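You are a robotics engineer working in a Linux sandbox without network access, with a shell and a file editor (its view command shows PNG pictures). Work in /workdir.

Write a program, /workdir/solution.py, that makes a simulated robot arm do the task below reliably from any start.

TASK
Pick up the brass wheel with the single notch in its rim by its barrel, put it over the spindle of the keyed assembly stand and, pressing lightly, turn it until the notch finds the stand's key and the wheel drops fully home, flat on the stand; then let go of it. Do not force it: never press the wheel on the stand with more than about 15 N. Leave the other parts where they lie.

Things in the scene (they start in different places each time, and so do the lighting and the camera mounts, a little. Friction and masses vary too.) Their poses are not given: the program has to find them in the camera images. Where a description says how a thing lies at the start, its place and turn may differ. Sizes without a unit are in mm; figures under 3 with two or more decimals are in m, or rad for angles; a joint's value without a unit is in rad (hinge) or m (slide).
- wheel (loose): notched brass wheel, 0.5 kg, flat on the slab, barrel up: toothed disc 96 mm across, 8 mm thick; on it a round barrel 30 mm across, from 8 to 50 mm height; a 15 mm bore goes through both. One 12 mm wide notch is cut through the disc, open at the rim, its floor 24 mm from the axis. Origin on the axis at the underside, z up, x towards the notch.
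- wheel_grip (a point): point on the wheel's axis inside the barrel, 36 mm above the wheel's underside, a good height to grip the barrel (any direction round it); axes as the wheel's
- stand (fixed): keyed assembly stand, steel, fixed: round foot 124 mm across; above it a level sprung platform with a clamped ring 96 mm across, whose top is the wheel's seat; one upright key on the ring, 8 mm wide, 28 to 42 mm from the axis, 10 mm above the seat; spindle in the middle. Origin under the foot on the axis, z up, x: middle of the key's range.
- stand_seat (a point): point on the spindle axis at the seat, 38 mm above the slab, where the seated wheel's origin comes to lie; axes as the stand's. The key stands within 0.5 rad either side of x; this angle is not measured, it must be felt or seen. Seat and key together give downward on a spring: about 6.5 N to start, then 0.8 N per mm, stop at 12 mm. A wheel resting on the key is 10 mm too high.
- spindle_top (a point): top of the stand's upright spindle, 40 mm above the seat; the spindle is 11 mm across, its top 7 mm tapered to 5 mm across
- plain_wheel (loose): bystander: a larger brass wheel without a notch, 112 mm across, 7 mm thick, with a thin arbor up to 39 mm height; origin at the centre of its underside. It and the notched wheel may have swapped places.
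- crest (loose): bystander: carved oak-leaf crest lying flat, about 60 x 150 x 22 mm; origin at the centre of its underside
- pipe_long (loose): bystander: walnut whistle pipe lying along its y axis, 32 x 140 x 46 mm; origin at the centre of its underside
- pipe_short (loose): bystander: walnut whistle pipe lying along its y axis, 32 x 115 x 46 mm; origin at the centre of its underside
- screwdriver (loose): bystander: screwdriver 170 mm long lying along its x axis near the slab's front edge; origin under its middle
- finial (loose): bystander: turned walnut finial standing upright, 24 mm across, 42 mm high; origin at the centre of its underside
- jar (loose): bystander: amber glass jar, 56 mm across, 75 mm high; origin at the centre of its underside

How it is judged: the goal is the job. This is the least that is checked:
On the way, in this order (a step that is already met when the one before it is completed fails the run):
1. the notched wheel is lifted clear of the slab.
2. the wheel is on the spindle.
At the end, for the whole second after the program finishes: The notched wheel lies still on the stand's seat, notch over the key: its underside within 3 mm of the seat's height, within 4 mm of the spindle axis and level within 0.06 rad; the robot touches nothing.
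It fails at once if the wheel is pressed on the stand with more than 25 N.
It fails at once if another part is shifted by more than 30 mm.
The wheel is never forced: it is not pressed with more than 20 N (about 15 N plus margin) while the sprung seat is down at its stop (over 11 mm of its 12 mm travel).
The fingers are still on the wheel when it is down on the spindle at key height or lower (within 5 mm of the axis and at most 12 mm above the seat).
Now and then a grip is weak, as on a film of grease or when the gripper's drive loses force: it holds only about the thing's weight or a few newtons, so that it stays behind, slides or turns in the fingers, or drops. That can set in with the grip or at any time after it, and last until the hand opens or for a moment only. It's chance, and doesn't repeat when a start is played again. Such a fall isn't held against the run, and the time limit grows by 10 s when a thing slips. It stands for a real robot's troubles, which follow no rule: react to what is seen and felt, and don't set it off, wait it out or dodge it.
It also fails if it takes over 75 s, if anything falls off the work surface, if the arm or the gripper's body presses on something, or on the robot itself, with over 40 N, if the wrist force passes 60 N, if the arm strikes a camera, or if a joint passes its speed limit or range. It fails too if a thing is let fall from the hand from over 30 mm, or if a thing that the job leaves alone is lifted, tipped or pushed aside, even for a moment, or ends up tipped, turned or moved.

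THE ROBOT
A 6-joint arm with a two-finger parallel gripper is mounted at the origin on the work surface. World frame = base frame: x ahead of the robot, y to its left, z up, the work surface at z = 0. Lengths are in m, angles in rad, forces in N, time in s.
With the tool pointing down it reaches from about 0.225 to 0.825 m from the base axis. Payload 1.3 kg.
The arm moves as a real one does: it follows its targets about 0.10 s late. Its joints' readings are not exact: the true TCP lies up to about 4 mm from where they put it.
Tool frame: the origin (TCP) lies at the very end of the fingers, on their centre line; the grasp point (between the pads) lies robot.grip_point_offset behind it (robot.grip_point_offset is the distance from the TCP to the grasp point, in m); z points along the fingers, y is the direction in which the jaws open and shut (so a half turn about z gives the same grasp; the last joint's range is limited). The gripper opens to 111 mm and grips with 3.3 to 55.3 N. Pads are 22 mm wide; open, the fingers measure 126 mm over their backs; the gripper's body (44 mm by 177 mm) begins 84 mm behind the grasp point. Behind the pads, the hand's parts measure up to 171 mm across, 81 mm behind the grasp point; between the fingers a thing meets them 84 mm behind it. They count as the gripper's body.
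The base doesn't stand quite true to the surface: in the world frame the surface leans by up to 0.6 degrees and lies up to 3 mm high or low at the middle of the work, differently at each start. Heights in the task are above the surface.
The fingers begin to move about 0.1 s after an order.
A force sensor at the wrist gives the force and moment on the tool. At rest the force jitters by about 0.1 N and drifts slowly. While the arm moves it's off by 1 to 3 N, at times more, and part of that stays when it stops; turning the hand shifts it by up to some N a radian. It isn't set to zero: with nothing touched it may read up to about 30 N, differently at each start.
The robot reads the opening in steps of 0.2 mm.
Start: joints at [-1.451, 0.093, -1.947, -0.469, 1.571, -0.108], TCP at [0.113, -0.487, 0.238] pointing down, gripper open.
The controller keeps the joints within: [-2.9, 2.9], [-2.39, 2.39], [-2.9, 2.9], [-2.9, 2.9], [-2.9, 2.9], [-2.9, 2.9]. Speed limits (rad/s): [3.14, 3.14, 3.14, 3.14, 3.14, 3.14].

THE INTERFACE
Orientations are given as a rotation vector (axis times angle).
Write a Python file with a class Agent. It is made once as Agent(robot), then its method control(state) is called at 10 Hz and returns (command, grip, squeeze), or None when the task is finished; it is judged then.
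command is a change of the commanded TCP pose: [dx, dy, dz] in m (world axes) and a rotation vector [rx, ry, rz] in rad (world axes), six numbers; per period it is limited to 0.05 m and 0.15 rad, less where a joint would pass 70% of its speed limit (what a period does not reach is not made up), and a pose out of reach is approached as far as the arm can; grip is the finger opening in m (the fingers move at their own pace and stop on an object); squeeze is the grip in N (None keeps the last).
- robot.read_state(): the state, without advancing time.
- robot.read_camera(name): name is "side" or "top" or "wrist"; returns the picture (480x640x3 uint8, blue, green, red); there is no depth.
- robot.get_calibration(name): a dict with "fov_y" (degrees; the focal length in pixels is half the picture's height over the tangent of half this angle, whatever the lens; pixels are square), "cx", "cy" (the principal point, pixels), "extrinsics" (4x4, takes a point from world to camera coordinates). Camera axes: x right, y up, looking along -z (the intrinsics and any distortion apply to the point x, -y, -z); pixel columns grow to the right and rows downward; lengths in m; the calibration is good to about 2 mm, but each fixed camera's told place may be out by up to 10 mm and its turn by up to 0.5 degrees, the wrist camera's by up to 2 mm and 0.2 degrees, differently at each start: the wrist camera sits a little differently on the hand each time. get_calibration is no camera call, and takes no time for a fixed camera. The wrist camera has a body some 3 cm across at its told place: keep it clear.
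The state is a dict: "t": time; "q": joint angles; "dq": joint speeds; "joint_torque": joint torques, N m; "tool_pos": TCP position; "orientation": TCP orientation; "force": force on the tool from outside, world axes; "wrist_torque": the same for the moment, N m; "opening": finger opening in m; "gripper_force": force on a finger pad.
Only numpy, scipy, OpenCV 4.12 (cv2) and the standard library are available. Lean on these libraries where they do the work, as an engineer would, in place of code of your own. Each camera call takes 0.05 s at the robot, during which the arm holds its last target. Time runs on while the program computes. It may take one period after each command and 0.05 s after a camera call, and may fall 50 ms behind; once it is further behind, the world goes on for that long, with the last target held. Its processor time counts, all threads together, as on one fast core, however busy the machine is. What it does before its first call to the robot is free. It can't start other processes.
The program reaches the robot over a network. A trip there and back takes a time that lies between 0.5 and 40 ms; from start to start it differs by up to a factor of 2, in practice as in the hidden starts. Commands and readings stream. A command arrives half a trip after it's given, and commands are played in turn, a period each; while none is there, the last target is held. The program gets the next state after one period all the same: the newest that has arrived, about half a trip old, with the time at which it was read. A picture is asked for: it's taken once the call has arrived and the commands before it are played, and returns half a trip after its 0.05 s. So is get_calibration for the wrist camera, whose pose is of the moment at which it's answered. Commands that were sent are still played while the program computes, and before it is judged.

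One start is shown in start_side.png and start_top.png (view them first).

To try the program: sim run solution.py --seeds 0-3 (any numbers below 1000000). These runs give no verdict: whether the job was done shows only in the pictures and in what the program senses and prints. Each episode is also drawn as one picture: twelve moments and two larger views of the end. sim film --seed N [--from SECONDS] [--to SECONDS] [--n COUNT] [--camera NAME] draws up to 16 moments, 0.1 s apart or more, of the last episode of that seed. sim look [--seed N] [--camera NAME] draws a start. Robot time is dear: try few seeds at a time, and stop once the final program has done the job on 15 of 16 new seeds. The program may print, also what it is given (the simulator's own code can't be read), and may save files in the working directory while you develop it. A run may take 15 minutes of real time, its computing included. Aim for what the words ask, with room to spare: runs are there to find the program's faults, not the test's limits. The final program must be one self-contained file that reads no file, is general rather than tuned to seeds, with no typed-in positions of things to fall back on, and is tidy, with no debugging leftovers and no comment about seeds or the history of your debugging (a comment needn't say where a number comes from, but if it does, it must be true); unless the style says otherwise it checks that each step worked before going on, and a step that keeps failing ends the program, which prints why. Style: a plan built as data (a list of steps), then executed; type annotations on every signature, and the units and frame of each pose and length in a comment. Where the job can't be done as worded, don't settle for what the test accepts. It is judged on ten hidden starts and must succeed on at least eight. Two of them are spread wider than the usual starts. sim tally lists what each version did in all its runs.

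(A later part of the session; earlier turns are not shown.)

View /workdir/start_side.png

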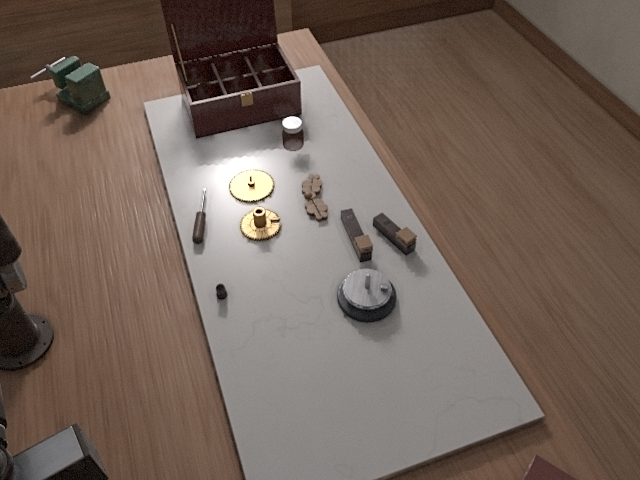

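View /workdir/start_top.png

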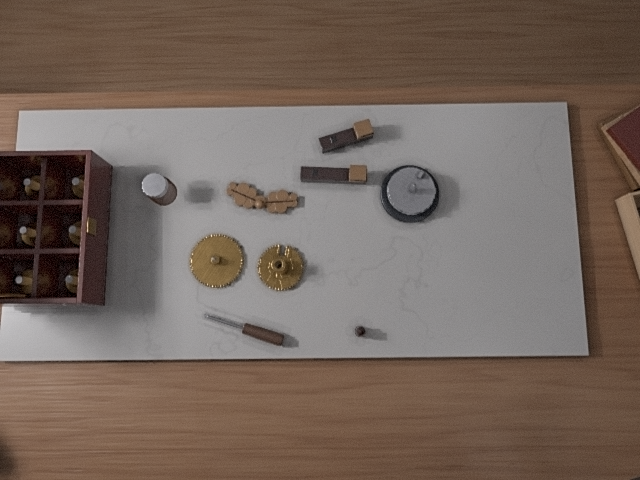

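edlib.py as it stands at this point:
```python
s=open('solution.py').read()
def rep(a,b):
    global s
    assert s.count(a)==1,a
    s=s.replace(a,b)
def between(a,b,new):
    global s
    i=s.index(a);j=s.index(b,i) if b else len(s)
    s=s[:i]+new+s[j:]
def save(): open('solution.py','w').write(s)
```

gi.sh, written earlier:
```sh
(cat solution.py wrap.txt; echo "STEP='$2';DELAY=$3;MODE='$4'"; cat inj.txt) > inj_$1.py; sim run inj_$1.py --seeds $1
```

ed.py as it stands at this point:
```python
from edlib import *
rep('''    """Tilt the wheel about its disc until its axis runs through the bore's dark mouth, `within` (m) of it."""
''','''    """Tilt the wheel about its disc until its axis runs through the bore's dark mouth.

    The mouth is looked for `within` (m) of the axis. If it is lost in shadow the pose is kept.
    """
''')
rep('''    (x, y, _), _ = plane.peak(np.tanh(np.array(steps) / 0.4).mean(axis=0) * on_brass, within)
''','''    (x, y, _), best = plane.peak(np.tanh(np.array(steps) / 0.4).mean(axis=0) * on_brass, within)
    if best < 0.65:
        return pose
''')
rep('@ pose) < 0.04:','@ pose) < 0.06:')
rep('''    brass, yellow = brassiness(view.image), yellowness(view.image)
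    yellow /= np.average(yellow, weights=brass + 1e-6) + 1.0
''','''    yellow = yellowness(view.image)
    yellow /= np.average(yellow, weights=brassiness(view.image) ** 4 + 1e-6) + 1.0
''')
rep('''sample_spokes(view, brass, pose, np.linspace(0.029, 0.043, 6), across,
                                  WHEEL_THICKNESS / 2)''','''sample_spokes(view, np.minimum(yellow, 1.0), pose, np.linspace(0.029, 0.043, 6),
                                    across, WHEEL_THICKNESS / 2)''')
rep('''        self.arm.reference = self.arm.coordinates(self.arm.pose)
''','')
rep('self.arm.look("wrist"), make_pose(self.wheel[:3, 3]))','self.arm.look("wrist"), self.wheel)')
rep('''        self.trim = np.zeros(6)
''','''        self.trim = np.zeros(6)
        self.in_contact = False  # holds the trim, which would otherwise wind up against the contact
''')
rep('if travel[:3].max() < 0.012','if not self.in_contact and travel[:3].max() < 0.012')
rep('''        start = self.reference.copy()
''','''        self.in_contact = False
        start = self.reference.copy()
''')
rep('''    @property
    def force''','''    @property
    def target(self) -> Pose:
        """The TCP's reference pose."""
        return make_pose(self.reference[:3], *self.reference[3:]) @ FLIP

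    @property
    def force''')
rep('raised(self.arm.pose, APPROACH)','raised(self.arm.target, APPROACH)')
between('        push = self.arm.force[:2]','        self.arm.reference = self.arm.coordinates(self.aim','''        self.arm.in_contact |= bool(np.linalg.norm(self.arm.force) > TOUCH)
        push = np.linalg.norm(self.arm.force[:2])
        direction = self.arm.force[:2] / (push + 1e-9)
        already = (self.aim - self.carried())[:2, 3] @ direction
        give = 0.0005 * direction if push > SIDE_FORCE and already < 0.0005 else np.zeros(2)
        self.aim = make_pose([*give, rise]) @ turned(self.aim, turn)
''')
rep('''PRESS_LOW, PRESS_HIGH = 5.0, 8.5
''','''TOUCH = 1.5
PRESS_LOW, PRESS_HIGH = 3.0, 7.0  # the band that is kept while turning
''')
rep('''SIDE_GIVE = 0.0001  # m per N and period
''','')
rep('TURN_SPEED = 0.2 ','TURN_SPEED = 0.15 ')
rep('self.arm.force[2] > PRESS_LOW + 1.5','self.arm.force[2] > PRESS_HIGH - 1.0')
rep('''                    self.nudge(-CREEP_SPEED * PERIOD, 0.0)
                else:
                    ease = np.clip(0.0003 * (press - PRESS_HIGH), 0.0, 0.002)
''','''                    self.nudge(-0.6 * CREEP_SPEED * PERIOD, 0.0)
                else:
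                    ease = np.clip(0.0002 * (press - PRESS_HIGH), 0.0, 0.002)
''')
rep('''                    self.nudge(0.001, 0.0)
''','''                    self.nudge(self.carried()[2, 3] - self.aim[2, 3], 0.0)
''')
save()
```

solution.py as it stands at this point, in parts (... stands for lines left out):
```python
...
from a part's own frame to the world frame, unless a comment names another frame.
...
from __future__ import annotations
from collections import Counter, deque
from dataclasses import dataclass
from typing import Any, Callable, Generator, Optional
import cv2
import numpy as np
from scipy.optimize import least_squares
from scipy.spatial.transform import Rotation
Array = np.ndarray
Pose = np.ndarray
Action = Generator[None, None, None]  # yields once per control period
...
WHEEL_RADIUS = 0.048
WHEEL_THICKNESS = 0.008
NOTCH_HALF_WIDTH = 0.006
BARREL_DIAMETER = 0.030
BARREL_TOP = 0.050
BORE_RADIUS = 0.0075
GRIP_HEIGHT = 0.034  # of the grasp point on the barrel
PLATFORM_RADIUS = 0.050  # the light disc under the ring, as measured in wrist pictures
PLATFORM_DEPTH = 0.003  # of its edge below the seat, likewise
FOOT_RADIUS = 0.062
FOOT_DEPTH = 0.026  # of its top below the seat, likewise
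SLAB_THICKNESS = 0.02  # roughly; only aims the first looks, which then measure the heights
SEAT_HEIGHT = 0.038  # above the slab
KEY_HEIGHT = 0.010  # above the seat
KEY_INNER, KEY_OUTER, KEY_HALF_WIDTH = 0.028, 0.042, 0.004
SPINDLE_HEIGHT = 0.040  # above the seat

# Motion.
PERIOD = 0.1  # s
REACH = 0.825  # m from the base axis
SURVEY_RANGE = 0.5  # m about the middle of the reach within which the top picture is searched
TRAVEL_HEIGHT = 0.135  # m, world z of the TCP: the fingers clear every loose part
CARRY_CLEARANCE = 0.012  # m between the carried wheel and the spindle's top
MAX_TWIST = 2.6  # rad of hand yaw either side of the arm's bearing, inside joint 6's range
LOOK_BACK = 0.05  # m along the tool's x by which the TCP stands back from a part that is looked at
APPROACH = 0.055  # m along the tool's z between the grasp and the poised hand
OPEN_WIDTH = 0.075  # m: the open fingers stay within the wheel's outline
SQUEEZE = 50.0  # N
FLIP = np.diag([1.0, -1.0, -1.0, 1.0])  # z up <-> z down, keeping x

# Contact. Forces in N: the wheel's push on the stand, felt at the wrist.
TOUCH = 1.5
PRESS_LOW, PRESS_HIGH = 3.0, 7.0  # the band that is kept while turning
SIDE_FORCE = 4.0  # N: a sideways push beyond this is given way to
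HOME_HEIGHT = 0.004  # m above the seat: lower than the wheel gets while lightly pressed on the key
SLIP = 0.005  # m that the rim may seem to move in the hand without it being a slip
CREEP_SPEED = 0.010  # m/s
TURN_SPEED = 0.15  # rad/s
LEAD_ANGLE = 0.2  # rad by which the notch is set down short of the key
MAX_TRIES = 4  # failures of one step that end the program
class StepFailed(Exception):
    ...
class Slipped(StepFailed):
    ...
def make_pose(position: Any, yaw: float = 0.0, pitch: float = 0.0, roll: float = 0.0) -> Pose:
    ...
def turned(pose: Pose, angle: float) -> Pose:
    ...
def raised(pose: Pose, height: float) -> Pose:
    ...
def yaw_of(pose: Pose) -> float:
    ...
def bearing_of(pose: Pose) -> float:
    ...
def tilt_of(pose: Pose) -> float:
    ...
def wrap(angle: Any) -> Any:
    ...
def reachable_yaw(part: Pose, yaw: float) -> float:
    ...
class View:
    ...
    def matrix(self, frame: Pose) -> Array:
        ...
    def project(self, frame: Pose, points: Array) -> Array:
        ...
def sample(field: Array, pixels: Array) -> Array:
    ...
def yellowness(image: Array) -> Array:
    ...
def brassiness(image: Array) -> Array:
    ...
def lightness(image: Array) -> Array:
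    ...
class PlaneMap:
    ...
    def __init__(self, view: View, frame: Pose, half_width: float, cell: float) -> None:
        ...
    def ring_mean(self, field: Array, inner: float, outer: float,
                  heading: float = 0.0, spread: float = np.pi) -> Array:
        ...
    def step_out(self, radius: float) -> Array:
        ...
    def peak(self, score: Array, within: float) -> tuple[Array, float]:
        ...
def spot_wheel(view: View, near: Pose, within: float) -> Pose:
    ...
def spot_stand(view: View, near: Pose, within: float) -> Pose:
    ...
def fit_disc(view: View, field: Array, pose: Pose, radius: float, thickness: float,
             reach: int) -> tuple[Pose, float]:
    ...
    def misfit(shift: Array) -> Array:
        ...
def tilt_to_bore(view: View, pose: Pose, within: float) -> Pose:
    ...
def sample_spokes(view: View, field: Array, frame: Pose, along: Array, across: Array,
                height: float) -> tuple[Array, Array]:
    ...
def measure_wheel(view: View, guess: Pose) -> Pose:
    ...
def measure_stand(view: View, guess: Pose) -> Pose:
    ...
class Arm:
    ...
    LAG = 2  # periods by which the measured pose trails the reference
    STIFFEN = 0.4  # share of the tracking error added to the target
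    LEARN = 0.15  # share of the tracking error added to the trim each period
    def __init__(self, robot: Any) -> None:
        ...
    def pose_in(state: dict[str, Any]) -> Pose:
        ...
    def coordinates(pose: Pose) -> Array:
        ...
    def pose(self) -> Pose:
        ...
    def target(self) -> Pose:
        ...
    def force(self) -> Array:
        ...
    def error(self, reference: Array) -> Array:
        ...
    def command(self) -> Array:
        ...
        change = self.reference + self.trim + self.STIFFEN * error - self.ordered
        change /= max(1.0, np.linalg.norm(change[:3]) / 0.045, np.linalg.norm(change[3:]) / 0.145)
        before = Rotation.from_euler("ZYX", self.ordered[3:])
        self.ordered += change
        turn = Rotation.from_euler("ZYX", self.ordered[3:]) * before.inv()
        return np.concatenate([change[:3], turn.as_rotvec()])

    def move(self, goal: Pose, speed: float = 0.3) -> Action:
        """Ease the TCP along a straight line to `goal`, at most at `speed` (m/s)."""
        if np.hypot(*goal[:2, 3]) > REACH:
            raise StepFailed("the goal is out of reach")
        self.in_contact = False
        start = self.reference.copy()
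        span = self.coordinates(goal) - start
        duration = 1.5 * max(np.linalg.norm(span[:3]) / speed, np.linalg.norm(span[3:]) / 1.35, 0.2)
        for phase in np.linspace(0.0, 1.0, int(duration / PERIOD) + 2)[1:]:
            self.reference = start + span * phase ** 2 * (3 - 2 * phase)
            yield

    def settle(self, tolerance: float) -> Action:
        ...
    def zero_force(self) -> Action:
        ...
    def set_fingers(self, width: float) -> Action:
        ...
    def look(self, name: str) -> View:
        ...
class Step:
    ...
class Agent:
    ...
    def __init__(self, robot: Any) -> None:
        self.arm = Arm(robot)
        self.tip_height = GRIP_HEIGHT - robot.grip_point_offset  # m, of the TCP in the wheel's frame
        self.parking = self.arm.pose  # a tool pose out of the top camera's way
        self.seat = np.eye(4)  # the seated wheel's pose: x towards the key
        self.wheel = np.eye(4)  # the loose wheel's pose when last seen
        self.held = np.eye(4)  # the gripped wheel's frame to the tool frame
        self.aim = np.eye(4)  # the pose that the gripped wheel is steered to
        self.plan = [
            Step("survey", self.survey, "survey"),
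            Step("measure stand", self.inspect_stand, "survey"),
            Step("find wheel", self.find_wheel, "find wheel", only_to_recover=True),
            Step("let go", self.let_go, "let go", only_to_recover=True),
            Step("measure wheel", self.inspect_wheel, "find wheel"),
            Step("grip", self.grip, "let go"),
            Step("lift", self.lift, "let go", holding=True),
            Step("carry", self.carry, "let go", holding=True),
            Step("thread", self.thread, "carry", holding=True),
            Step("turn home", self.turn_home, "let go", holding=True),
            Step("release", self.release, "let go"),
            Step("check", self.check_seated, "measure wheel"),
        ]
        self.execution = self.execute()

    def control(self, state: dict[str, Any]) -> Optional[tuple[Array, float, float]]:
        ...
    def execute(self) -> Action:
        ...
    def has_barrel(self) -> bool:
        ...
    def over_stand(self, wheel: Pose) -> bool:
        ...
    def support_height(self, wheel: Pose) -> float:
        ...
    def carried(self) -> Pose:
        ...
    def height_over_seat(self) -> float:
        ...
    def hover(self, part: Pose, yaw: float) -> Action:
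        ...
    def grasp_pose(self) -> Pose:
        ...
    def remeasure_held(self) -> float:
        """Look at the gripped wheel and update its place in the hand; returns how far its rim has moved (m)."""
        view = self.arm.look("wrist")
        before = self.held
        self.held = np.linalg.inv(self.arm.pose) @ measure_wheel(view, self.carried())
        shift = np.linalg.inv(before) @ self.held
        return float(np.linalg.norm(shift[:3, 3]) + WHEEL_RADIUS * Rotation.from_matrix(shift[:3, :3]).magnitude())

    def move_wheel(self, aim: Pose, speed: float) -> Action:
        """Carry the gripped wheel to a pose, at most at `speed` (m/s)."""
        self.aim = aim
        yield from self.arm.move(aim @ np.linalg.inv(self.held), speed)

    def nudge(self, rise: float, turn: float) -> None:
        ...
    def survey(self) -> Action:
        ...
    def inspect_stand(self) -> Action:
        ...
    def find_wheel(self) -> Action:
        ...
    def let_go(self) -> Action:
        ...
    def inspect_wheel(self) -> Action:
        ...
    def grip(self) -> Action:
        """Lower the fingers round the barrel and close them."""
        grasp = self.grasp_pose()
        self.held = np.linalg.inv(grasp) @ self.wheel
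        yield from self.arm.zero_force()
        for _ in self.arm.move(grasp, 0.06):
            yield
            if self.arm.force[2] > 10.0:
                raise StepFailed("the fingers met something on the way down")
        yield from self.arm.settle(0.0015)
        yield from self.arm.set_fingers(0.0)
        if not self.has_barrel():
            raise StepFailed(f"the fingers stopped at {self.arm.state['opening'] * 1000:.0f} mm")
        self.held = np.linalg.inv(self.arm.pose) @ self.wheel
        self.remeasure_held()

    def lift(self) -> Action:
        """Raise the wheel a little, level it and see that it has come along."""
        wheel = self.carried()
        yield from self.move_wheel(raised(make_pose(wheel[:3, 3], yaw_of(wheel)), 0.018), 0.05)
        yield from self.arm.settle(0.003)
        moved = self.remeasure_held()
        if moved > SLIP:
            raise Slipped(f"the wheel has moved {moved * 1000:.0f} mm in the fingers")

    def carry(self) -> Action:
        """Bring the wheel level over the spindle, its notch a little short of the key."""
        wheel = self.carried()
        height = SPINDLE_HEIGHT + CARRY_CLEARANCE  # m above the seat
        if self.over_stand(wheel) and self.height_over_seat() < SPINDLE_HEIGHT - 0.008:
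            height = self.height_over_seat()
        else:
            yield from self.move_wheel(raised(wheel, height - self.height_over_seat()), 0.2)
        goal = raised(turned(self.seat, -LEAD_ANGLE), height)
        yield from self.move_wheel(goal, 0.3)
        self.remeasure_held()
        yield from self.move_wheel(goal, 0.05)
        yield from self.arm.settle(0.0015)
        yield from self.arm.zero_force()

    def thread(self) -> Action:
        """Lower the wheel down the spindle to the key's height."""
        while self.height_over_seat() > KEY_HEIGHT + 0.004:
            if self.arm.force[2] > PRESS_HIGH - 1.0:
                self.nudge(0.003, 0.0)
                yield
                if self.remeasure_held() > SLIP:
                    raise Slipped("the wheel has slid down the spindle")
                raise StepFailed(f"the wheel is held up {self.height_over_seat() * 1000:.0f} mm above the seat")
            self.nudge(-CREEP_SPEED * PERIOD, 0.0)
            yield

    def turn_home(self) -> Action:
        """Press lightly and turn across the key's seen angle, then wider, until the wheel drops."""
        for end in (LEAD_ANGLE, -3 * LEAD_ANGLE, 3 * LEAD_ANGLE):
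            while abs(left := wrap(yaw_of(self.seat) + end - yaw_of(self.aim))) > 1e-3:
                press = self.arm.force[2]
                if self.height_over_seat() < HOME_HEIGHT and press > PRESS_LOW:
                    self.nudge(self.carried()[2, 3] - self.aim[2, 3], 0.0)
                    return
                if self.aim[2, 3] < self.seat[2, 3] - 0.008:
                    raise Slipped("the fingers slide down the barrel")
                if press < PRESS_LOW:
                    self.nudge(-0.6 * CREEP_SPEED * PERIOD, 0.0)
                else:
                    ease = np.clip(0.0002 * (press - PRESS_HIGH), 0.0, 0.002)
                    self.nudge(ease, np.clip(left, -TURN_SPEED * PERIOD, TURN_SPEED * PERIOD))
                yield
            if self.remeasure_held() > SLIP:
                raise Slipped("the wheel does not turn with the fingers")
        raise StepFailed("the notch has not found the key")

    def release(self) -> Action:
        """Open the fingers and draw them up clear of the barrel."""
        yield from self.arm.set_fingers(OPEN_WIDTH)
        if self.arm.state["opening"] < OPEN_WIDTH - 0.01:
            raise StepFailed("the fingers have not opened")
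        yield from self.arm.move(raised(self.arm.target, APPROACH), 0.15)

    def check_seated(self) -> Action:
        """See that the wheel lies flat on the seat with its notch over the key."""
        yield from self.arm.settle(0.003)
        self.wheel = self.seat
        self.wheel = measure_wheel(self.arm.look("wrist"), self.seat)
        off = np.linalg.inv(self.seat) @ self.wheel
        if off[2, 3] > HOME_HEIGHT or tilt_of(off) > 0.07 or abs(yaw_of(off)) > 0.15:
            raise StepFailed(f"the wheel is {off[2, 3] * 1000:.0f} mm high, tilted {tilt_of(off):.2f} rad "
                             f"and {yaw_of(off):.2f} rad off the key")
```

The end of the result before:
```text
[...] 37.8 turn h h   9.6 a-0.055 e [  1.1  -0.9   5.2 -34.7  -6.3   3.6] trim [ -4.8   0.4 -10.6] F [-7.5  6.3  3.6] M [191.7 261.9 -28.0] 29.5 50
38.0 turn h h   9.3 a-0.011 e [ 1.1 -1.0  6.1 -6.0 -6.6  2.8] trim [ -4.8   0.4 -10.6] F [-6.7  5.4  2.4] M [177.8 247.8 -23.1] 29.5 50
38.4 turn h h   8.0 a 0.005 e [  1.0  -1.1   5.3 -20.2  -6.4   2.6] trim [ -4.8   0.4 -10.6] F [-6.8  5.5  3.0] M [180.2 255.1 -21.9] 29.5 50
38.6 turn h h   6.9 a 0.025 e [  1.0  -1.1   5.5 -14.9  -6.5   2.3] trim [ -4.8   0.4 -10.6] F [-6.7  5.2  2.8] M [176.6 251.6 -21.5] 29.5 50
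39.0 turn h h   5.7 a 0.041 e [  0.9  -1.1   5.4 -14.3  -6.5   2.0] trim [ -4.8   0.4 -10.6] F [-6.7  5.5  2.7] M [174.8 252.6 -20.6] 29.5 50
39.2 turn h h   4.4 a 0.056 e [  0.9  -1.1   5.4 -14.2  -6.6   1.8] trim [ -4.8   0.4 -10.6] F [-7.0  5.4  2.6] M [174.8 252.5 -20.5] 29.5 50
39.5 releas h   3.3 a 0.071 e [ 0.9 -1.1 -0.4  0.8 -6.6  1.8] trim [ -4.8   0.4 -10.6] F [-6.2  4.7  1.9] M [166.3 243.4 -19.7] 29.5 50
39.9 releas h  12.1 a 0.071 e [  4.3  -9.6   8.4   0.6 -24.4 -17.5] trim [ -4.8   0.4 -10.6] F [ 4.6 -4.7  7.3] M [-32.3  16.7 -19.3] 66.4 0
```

```bash
cd /workdir; cat > ed.py <<'E'
from edlib import *
rep('SURVEY_RANGE = 0.5 ','SURVEY_RANGE = 0.6 ')
rep('''CARRY_CLEARANCE = 0.012  # m between the carried wheel and the spindle's top
''','''CARRY_CLEARANCE = 0.028  # m over the spindle's top in transit: the length of barrel between the pads
THREAD_CLEARANCE = 0.010  # m over the spindle's top from where the wheel is lowered by feel
''')
between('# Contact.','MAX_TRIES','''# Contact. Forces are the stand's push on the wheel, felt at the wrist.
TOUCH = 1.5  # N
PRESS_LOW, PRESS_HIGH = 3.0, 7.0  # N, the band that is kept while turning
PRESS_FIRM = 5.0  # N: more than the spindle's rub, less than moves the sprung seat
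SIDE_FORCE = 4.0  # N: a sideways push beyond this is given way to
MAX_TORQUE = 0.25  # N m about the spindle: more than the key's rub, so its flank is in the way
CREEP_SPEED = 0.010  # m/s
TURN_SPEED = 0.15  # rad/s
LEAD_ANGLE = 0.2  # rad by which the notch is set down short of the key
HOME_HEIGHT = 0.004  # m above the seat: lower than the wheel gets while lightly pressed on the key
SLIP = 0.005  # m that the rim may seem to move in the hand without it being a slip
''')
rep('''    def move(self, goal: Pose, speed: float = 0.3) -> Action:''','''    def move(self, goal: Pose, speed: float = 0.3, in_contact: bool = False) -> Action:''')
rep('''        self.in_contact = False
        start''','''        self.in_contact = in_contact
        start''')
rep('def move_wheel(self, aim: Pose, speed: float)','def move_wheel(self, aim: Pose, speed: float, in_contact: bool = False)')
rep('np.linalg.inv(self.held), speed)','np.linalg.inv(self.held), speed, in_contact)')
rep('already < 0.0005','already < 0.003')
rep('''        yield from self.arm.set_fingers(0.0)
''','''        self.arm.in_contact = True
        yield from self.arm.set_fingers(0.0)
''')
rep('''            Step("release"''','''            Step("seat", self.press_home, "let go", holding=True),
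            Step("release"''')
rep('''    def move_wheel(''','''    def require_no_slip(self) -> None:
        """Fail if the wheel is seen to have moved in the fingers."""
        moved = self.remeasure_held()
        if moved > SLIP:
            raise Slipped(f"the wheel has moved {moved * 1000:.0f} mm in the fingers")

    def move_wheel(''')
between('    def lift(','    def release(','''    def lift(self) -> Action:
        """Raise the wheel a little, level (and centred, if on the spindle), and see that it has come along."""
        wheel = self.carried()
        axis = (self.seat if self.over_stand(wheel) else wheel)[:2, 3]
        level = make_pose([*axis, wheel[2, 3] + 0.018], yaw_of(wheel))
        yield from self.move_wheel(level, 0.05, in_contact=True)
        yield from self.arm.settle(0.004)
        self.require_no_slip()

    def carry(self) -> Action:
        """Bring the wheel level over the spindle, its notch a little short of the key."""
        top = raised(turned(self.seat, -LEAD_ANGLE), SPINDLE_HEIGHT)
        rise = top[2, 3] + CARRY_CLEARANCE - self.aim[2, 3]
        yield from self.move_wheel(raised(self.aim, rise), 0.2, in_contact=True)
        yield from self.move_wheel(raised(top, CARRY_CLEARANCE), 0.3)
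        self.remeasure_held()
        yield from self.move_wheel(raised(top, THREAD_CLEARANCE), 0.05)
        yield from self.arm.settle(0.0015)
        yield from self.arm.zero_force()

    def thread(self) -> Action:
        """Lower the wheel down the spindle to just above the key."""
        while self.height_over_seat() > KEY_HEIGHT + 0.004:
            if self.arm.force[2] > PRESS_FIRM:
                self.nudge(self.carried()[2, 3] - self.aim[2, 3], 0.0)
                yield
                self.require_no_slip()
                raise StepFailed(f"the wheel is held up {self.height_over_seat() * 1000:.0f} mm above the seat")
            self.nudge(-CREEP_SPEED * PERIOD, 0.0)
            yield
        self.require_no_slip()

    def turn_home(self) -> Action:
        """Press lightly and turn across the key's seen angle, then wider, until the wheel drops."""
        idle_torque = self.arm.state["wrist_torque"][2]
        for end in (LEAD_ANGLE, -3 * LEAD_ANGLE, 3 * LEAD_ANGLE):
            while abs(left := wrap(yaw_of(self.seat) + end - yaw_of(self.aim))) > 1e-3:
                if self.height_over_seat() < HOME_HEIGHT:
                    return
                if abs(self.arm.state["wrist_torque"][2] - idle_torque) > MAX_TORQUE:
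                    self.nudge(0.0, wrap(yaw_of(self.carried()) - yaw_of(self.aim)))
                    yield
                    self.remeasure_held()
                    if self.height_over_seat() > KEY_HEIGHT - 0.003:
                        raise StepFailed("the wheel jams before it has dropped")
                    self.aim = self.arm.target @ self.held
                    return
                press = self.arm.force[2]
                if press < PRESS_LOW:
                    self.nudge(-0.6 * CREEP_SPEED * PERIOD, 0.0)
                else:
                    ease = np.clip(0.0002 * (press - PRESS_HIGH), 0.0, 0.002)
                    self.nudge(ease, np.clip(left, -TURN_SPEED * PERIOD, TURN_SPEED * PERIOD))
                yield
            self.require_no_slip()
        raise StepFailed("the notch has not found the key")

    def press_home(self) -> Action:
        """Follow the wheel down until the seat carries it."""
        while self.arm.force[2] < PRESS_FIRM - 0.5:
            if self.aim[2, 3] < self.seat[2, 3] - 0.008:
                raise Slipped("the fingers slide down the barrel")
            self.nudge(-0.6 * CREEP_SPEED * PERIOD, 0.0)
            yield
        self.nudge(self.carried()[2, 3] - self.aim[2, 3], 0.0)

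''')
rep('''        self.wheel = measure_wheel(self.arm.look("wrist"), self.seat)
''','''        try:
            self.wheel = measure_wheel(self.arm.look("wrist"), self.seat)
        except StepFailed:
            yield from self.hover(self.seat, yaw_of(self.seat))
            self.wheel = measure_wheel(self.arm.look("wrist"), self.seat)
''')
save()
E
python3 ed.py; sh gi.sh 10 thread 18 drop; sed -i "s/elif MODE=='drop': return o\[0\],0.036,3.3/elif MODE=='slide':\n                if s.k>1: s.ph=2\n                return o[0],0.0302,3.3\n            elif MODE=='drop': return o[0],0.036,3.3/" inj.txt; sh gi.sh 11 "turn home" 25 drop;  sh gi.sh 12 carry 14 slide; sh gi.sh 13 lift 2 drop
```

```bash
cd /workdir; rm pics/look_*; for s in $(seq 20 43); do sim look --seed $s --camera top; done > lk.txt; python3 -c "
import cv2,numpy as np
I=[cv2.imread(l.split()[-1])[80:400,60:540] for l in open('lk.txt')]
cv2.imwrite('m.png',np.vstack([np.hstack(I[k:k+4]) for k in range(0,24,4)]))"
```

View /workdir/m.png

```text
seed 10: ran (45.99 s, 1.32 s of it while the program computed)
  peaks (forces smoothed over 0.04 s; joint_speed as a share of its limit): {'wrist_N': 15.52, 'joint_speed': 0.44}
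  printed:
     4.2 stand [ 556.6 -353.3   58.8] [-0.271  0.     0.   ]
     5.0 stand [ 555.9 -354.2   58.9] [-0.271  0.     0.   ]
     7.9 measure wheel wheel [507.9 145.3  20.7] [1.765 0.    0.   ] tool [  50.9    0.3 -114.3] [ 2.237 -0.002 -0.   ]
     10.7 measure wheel wheel [508.  139.5  20.4] [1.755 0.    0.   ] tool [ -5.    1.6 -78.1] [-0.013  0.001  0.001]
     13.5 grip wheel [506.6 139.2  21.6] [ 1.759 -0.    -0.   ] tool [  0.    1.6 -21.2] [ 0.004 -0.     0.001]
     14.6 lift wheel [505.5 139.3  38.7] [ 1.759 -0.     0.002] tool [  0.3   1.6 -21.1] [ 0.004 -0.     0.001]
     17.9 carry wheel [ 551.3 -358.6  130. ] [-0.474 -0.003 -0.008] tool [  0.2   1.7 -21. ] [ 0.005 -0.     0.001]
    INJECT 22.5833
     23.0 thread wheel [ 557.9 -353.7   65.2] [-0.473 -0.154  0.042] tool [ -0.8   2.7 -50.8] [ 0.001 -0.146  0.044]
    23.0 s, thread: the wheel has moved 37 mm in the fingers
     25.4 measure wheel wheel [ 558.2 -353.8   64.1] [-0.477 -0.132  0.041] tool [ 54.1  -0.8 -79.1] [-0.002 -0.133  0.041]
     27.3 measure wheel wheel [ 558.7 -353.9   65.2] [-0.469 -0.133  0.04 ] tool [  0.7   0.5 -76. ] [ 0.009 -0.001 -0.001]
     30.0 grip wheel [ 558.2 -353.3   64.9] [-0.46  -0.133  0.037] tool [ -0.5   1.1 -22.2] [ 0.006  0.    -0.002]
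     32.8 lift wheel [ 553.9 -351.7   70. ] [-0.471  0.013  0.016] tool [ -0.2   1.2 -23.1] [ 0.002  0.    -0.002]
     33.8 carry wheel [ 557.1 -354.9  131.5] [-0.468 -0.006 -0.002] tool [ -0.5   1.2 -22.9] [ 0.003  0.    -0.002]
     38.7 thread wheel [ 555.5 -354.6   72.2] [-0.47  0.   -0.  ] tool [ -0.6   1.2 -22.8] [ 0.004  0.    -0.002]
     44.6 check wheel [ 557.3 -353.4   58. ] [-0.259  0.     0.   ] tool [  1.6   2.2 -77.8] [ 0.006 -0.003 -0.003]
    44.6 s: the wheel is home.
    log 57168 maxF 8.5 max Fz 7.9
seed 10 drawn, picture: /workdir/pics/film_17_10.png
1 run
seed 11: ran (25.29 s, 0.91 s of it while the program computed)
  peaks (forces smoothed over 0.04 s; joint_speed as a share of its limit): {'wrist_N': 6.29, 'joint_speed': 0.47}
  printed:
     3.2 stand [ 455.5 -342.2   56. ] [-0.733  0.     0.   ]
     4.2 stand [ 455.4 -341.9   55.6] [-0.724  0.     0.   ]
     6.0 measure wheel wheel [420.9 -46.5  13.8] [-0.396  0.     0.   ] tool [  54.6    9.5 -122.4] [0.537 0.002 0.002]
     7.1 measure wheel wheel [420.1 -47.8  14.2] [-0.404  0.     0.   ] tool [ -1.8  -0.9 -77.5] [-0.006  0.003 -0.   ]
     9.9 grip wheel [420.4 -47.9  15.6] [-0.404 -0.     0.   ] tool [  0.4  -0.4 -20.9] [ 0.     0.    -0.001]
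     10.8 lift wheel [419.6 -48.   28.8] [-0.399  0.002 -0.001] tool [  0.8  -0.4 -24.8] [ 0.007  0.    -0.001]
     13.3 carry wheel [ 452.2 -343.2  125.5] [-0.925 -0.004 -0.007] tool [  0.9  -0.6 -24.3] [ 0.005  0.    -0.001]
     18.2 thread wheel [ 455.8 -341.5   68.7] [-0.927  0.    -0.   ] tool [  1.   -0.5 -24.6] [ 0.001  0.    -0.001]
     23.9 check wheel [ 456.6 -343.1   55.5] [-0.731  0.     0.   ] tool [  3.7  -0.6 -78.8] [ 0.015 -0.003 -0.001]
    23.9 s: the wheel is home.
    log 98790 maxF 8.4 max Fz 7.8
seed 11 drawn, picture: /workdir/pics/film_18_11.png
1 run
seed 12: ran (36.31 s, 1.22 s of it while the program computed)
  peaks (forces smoothed over 0.04 s; joint_speed as a share of its limit): {'wrist_N': 7.34, 'joint_speed': 0.37}
  printed:
     3.7 stand [ 566.  -134.7   61.4] [-0.41  0.    0.  ]
     4.9 stand [ 566.4 -135.2   62.1] [-0.41  0.    0.  ]
     7.0 measure wheel wheel [574.6 199.7  20.1] [-0.519  0.     0.   ] tool [  55.9   -2.4 -115. ] [0.093 0.001 0.002]
     7.8 measure wheel wheel [574.  200.2  20.6] [-0.52  0.    0.  ] tool [ -1.8  -0.8 -77.3] [-0.002 -0.001 -0.004]
     10.6 grip wheel [574.3 200.6  21.6] [-0.522 -0.    -0.   ] tool [  0.3   0.8 -21.2] [-0.003  0.001  0.002]
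     11.6 lift wheel [573.2 200.2  38.4] [-0.521  0.003 -0.002] tool [  0.7   0.8 -20.8] [-0.001  0.001  0.002]
    INJECT 13.0167
    13.4 s, carry: the wheel has left the fingers
     16.3 measure wheel wheel [583.5   7.4  21.5] [-0.674  0.     0.   ] tool [  49.7   22.1 -110.9] [-0.095 -0.003  0.003]
     17.4 measure wheel wheel [583.1   7.6  21.1] [-0.688  0.     0.   ] tool [ -1.5  -0.7 -77.6] [-0.012 -0.    -0.002]
     20.2 grip wheel [583.6   7.9  22.6] [-0.684  0.     0.   ] tool [  0.2   0.8 -20.8] [0.003 0.001 0.002]
     21.2 lift wheel [582.6   8.2  39.8] [-0.687  0.003 -0.001] tool [  0.3   0.9 -20.5] [0.    0.001 0.002]
     22.9 carry wheel [ 565.6 -133.3  132.2] [-0.613 -0.004 -0.005] tool [  0.3   0.8 -21. ] [-0.     0.001  0.002]
     29.1 thread wheel [ 566.3 -135.6   75.7] [-0.614  0.    -0.   ] tool [  0.4   1.  -20.6] [-0.003  0.001  0.002]
     34.9 check wheel [ 567.9 -136.2   61.5] [-0.419  0.     0.   ] tool [  1.7   1.9 -76.1] [0.01  0.001 0.002]
    34.9 s: the wheel is home.
    log 83692 maxF 8.5 max Fz 7.8
seed 12 drawn, picture: /workdir/pics/film_19_12.png
1 run
seed 13: ran (41.03 s, 1.26 s of it while the program computed)
  peaks (forces smoothed over 0.04 s; joint_speed as a share of its limit): {'wrist_N': 10.7, 'joint_speed': 0.44}
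  printed:
     4.1 stand [ 574.3 -118.4   59.4] [-0.62  0.    0.  ]
     5.3 stand [ 573.7 -118.    59.7] [-0.611  0.     0.   ]
     7.5 measure wheel wheel [434.1 167.   20.5] [1.926 0.    0.   ] tool [  47.9  -15.1 -114.8] [ 2.745 -0.002  0.   ]
     10.9 measure wheel wheel [437.1 166.7  21.1] [1.922 0.    0.   ] tool [ -0.7  -2.6 -76.9] [-0.005  0.002  0.001]
     13.7 grip wheel [438.  166.4  22.2] [ 1.919 -0.     0.   ] tool [ -0.3  -1.  -21. ] [-0.001  0.    -0.   ]
    INJECT 13.8667
     14.8 lift wheel [436.9 166.   24.6] [ 1.922 -0.001  0.004] tool [  0.   -1.1 -35.5] [ 0.003  0.    -0.   ]
    14.8 s, lift: the wheel has moved 15 mm in the fingers
     18.3 measure wheel wheel [443.8 168.9  21.7] [1.916 0.    0.   ] tool [  51.8   -7.7 -113.2] [-0.006 -0.005 -0.002]
     19.2 measure wheel wheel [443.4 167.4  20.7] [1.921 0.    0.   ] tool [ -1.8   0.3 -77.3] [ 0.006  0.    -0.001]
     22.1 grip wheel [444.2 167.5  22.2] [ 1.92 -0.    0.  ] tool [ -0.   -1.  -20.5] [-0.001 -0.    -0.001]
     23.1 lift wheel [442.8 167.5  39.3] [ 1.921 -0.001  0.003] tool [  0.2  -1.  -20. ] [ 0.    -0.    -0.001]
     27.0 carry wheel [ 572.9 -122.   128.7] [-0.815 -0.003 -0.   ] tool [  0.   -0.9 -20.4] [ 0.001 -0.    -0.001]
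     33.8 thread wheel [ 573.7 -118.    73. ] [-0.806  0.     0.   ] tool [  0.2  -1.  -20.3] [ 0.005 -0.    -0.001]
     39.6 check wheel [ 576.2 -118.3   59.4] [-0.612  0.     0.   ] tool [  3.    0.2 -74.6] [-0.006 -0.003  0.   ]
    39.6 s: the wheel is home.
    log 74430 maxF 7.5 max Fz 7.5
seed 13 drawn, picture: /workdir/pics/film_20_13.png
1 run
```

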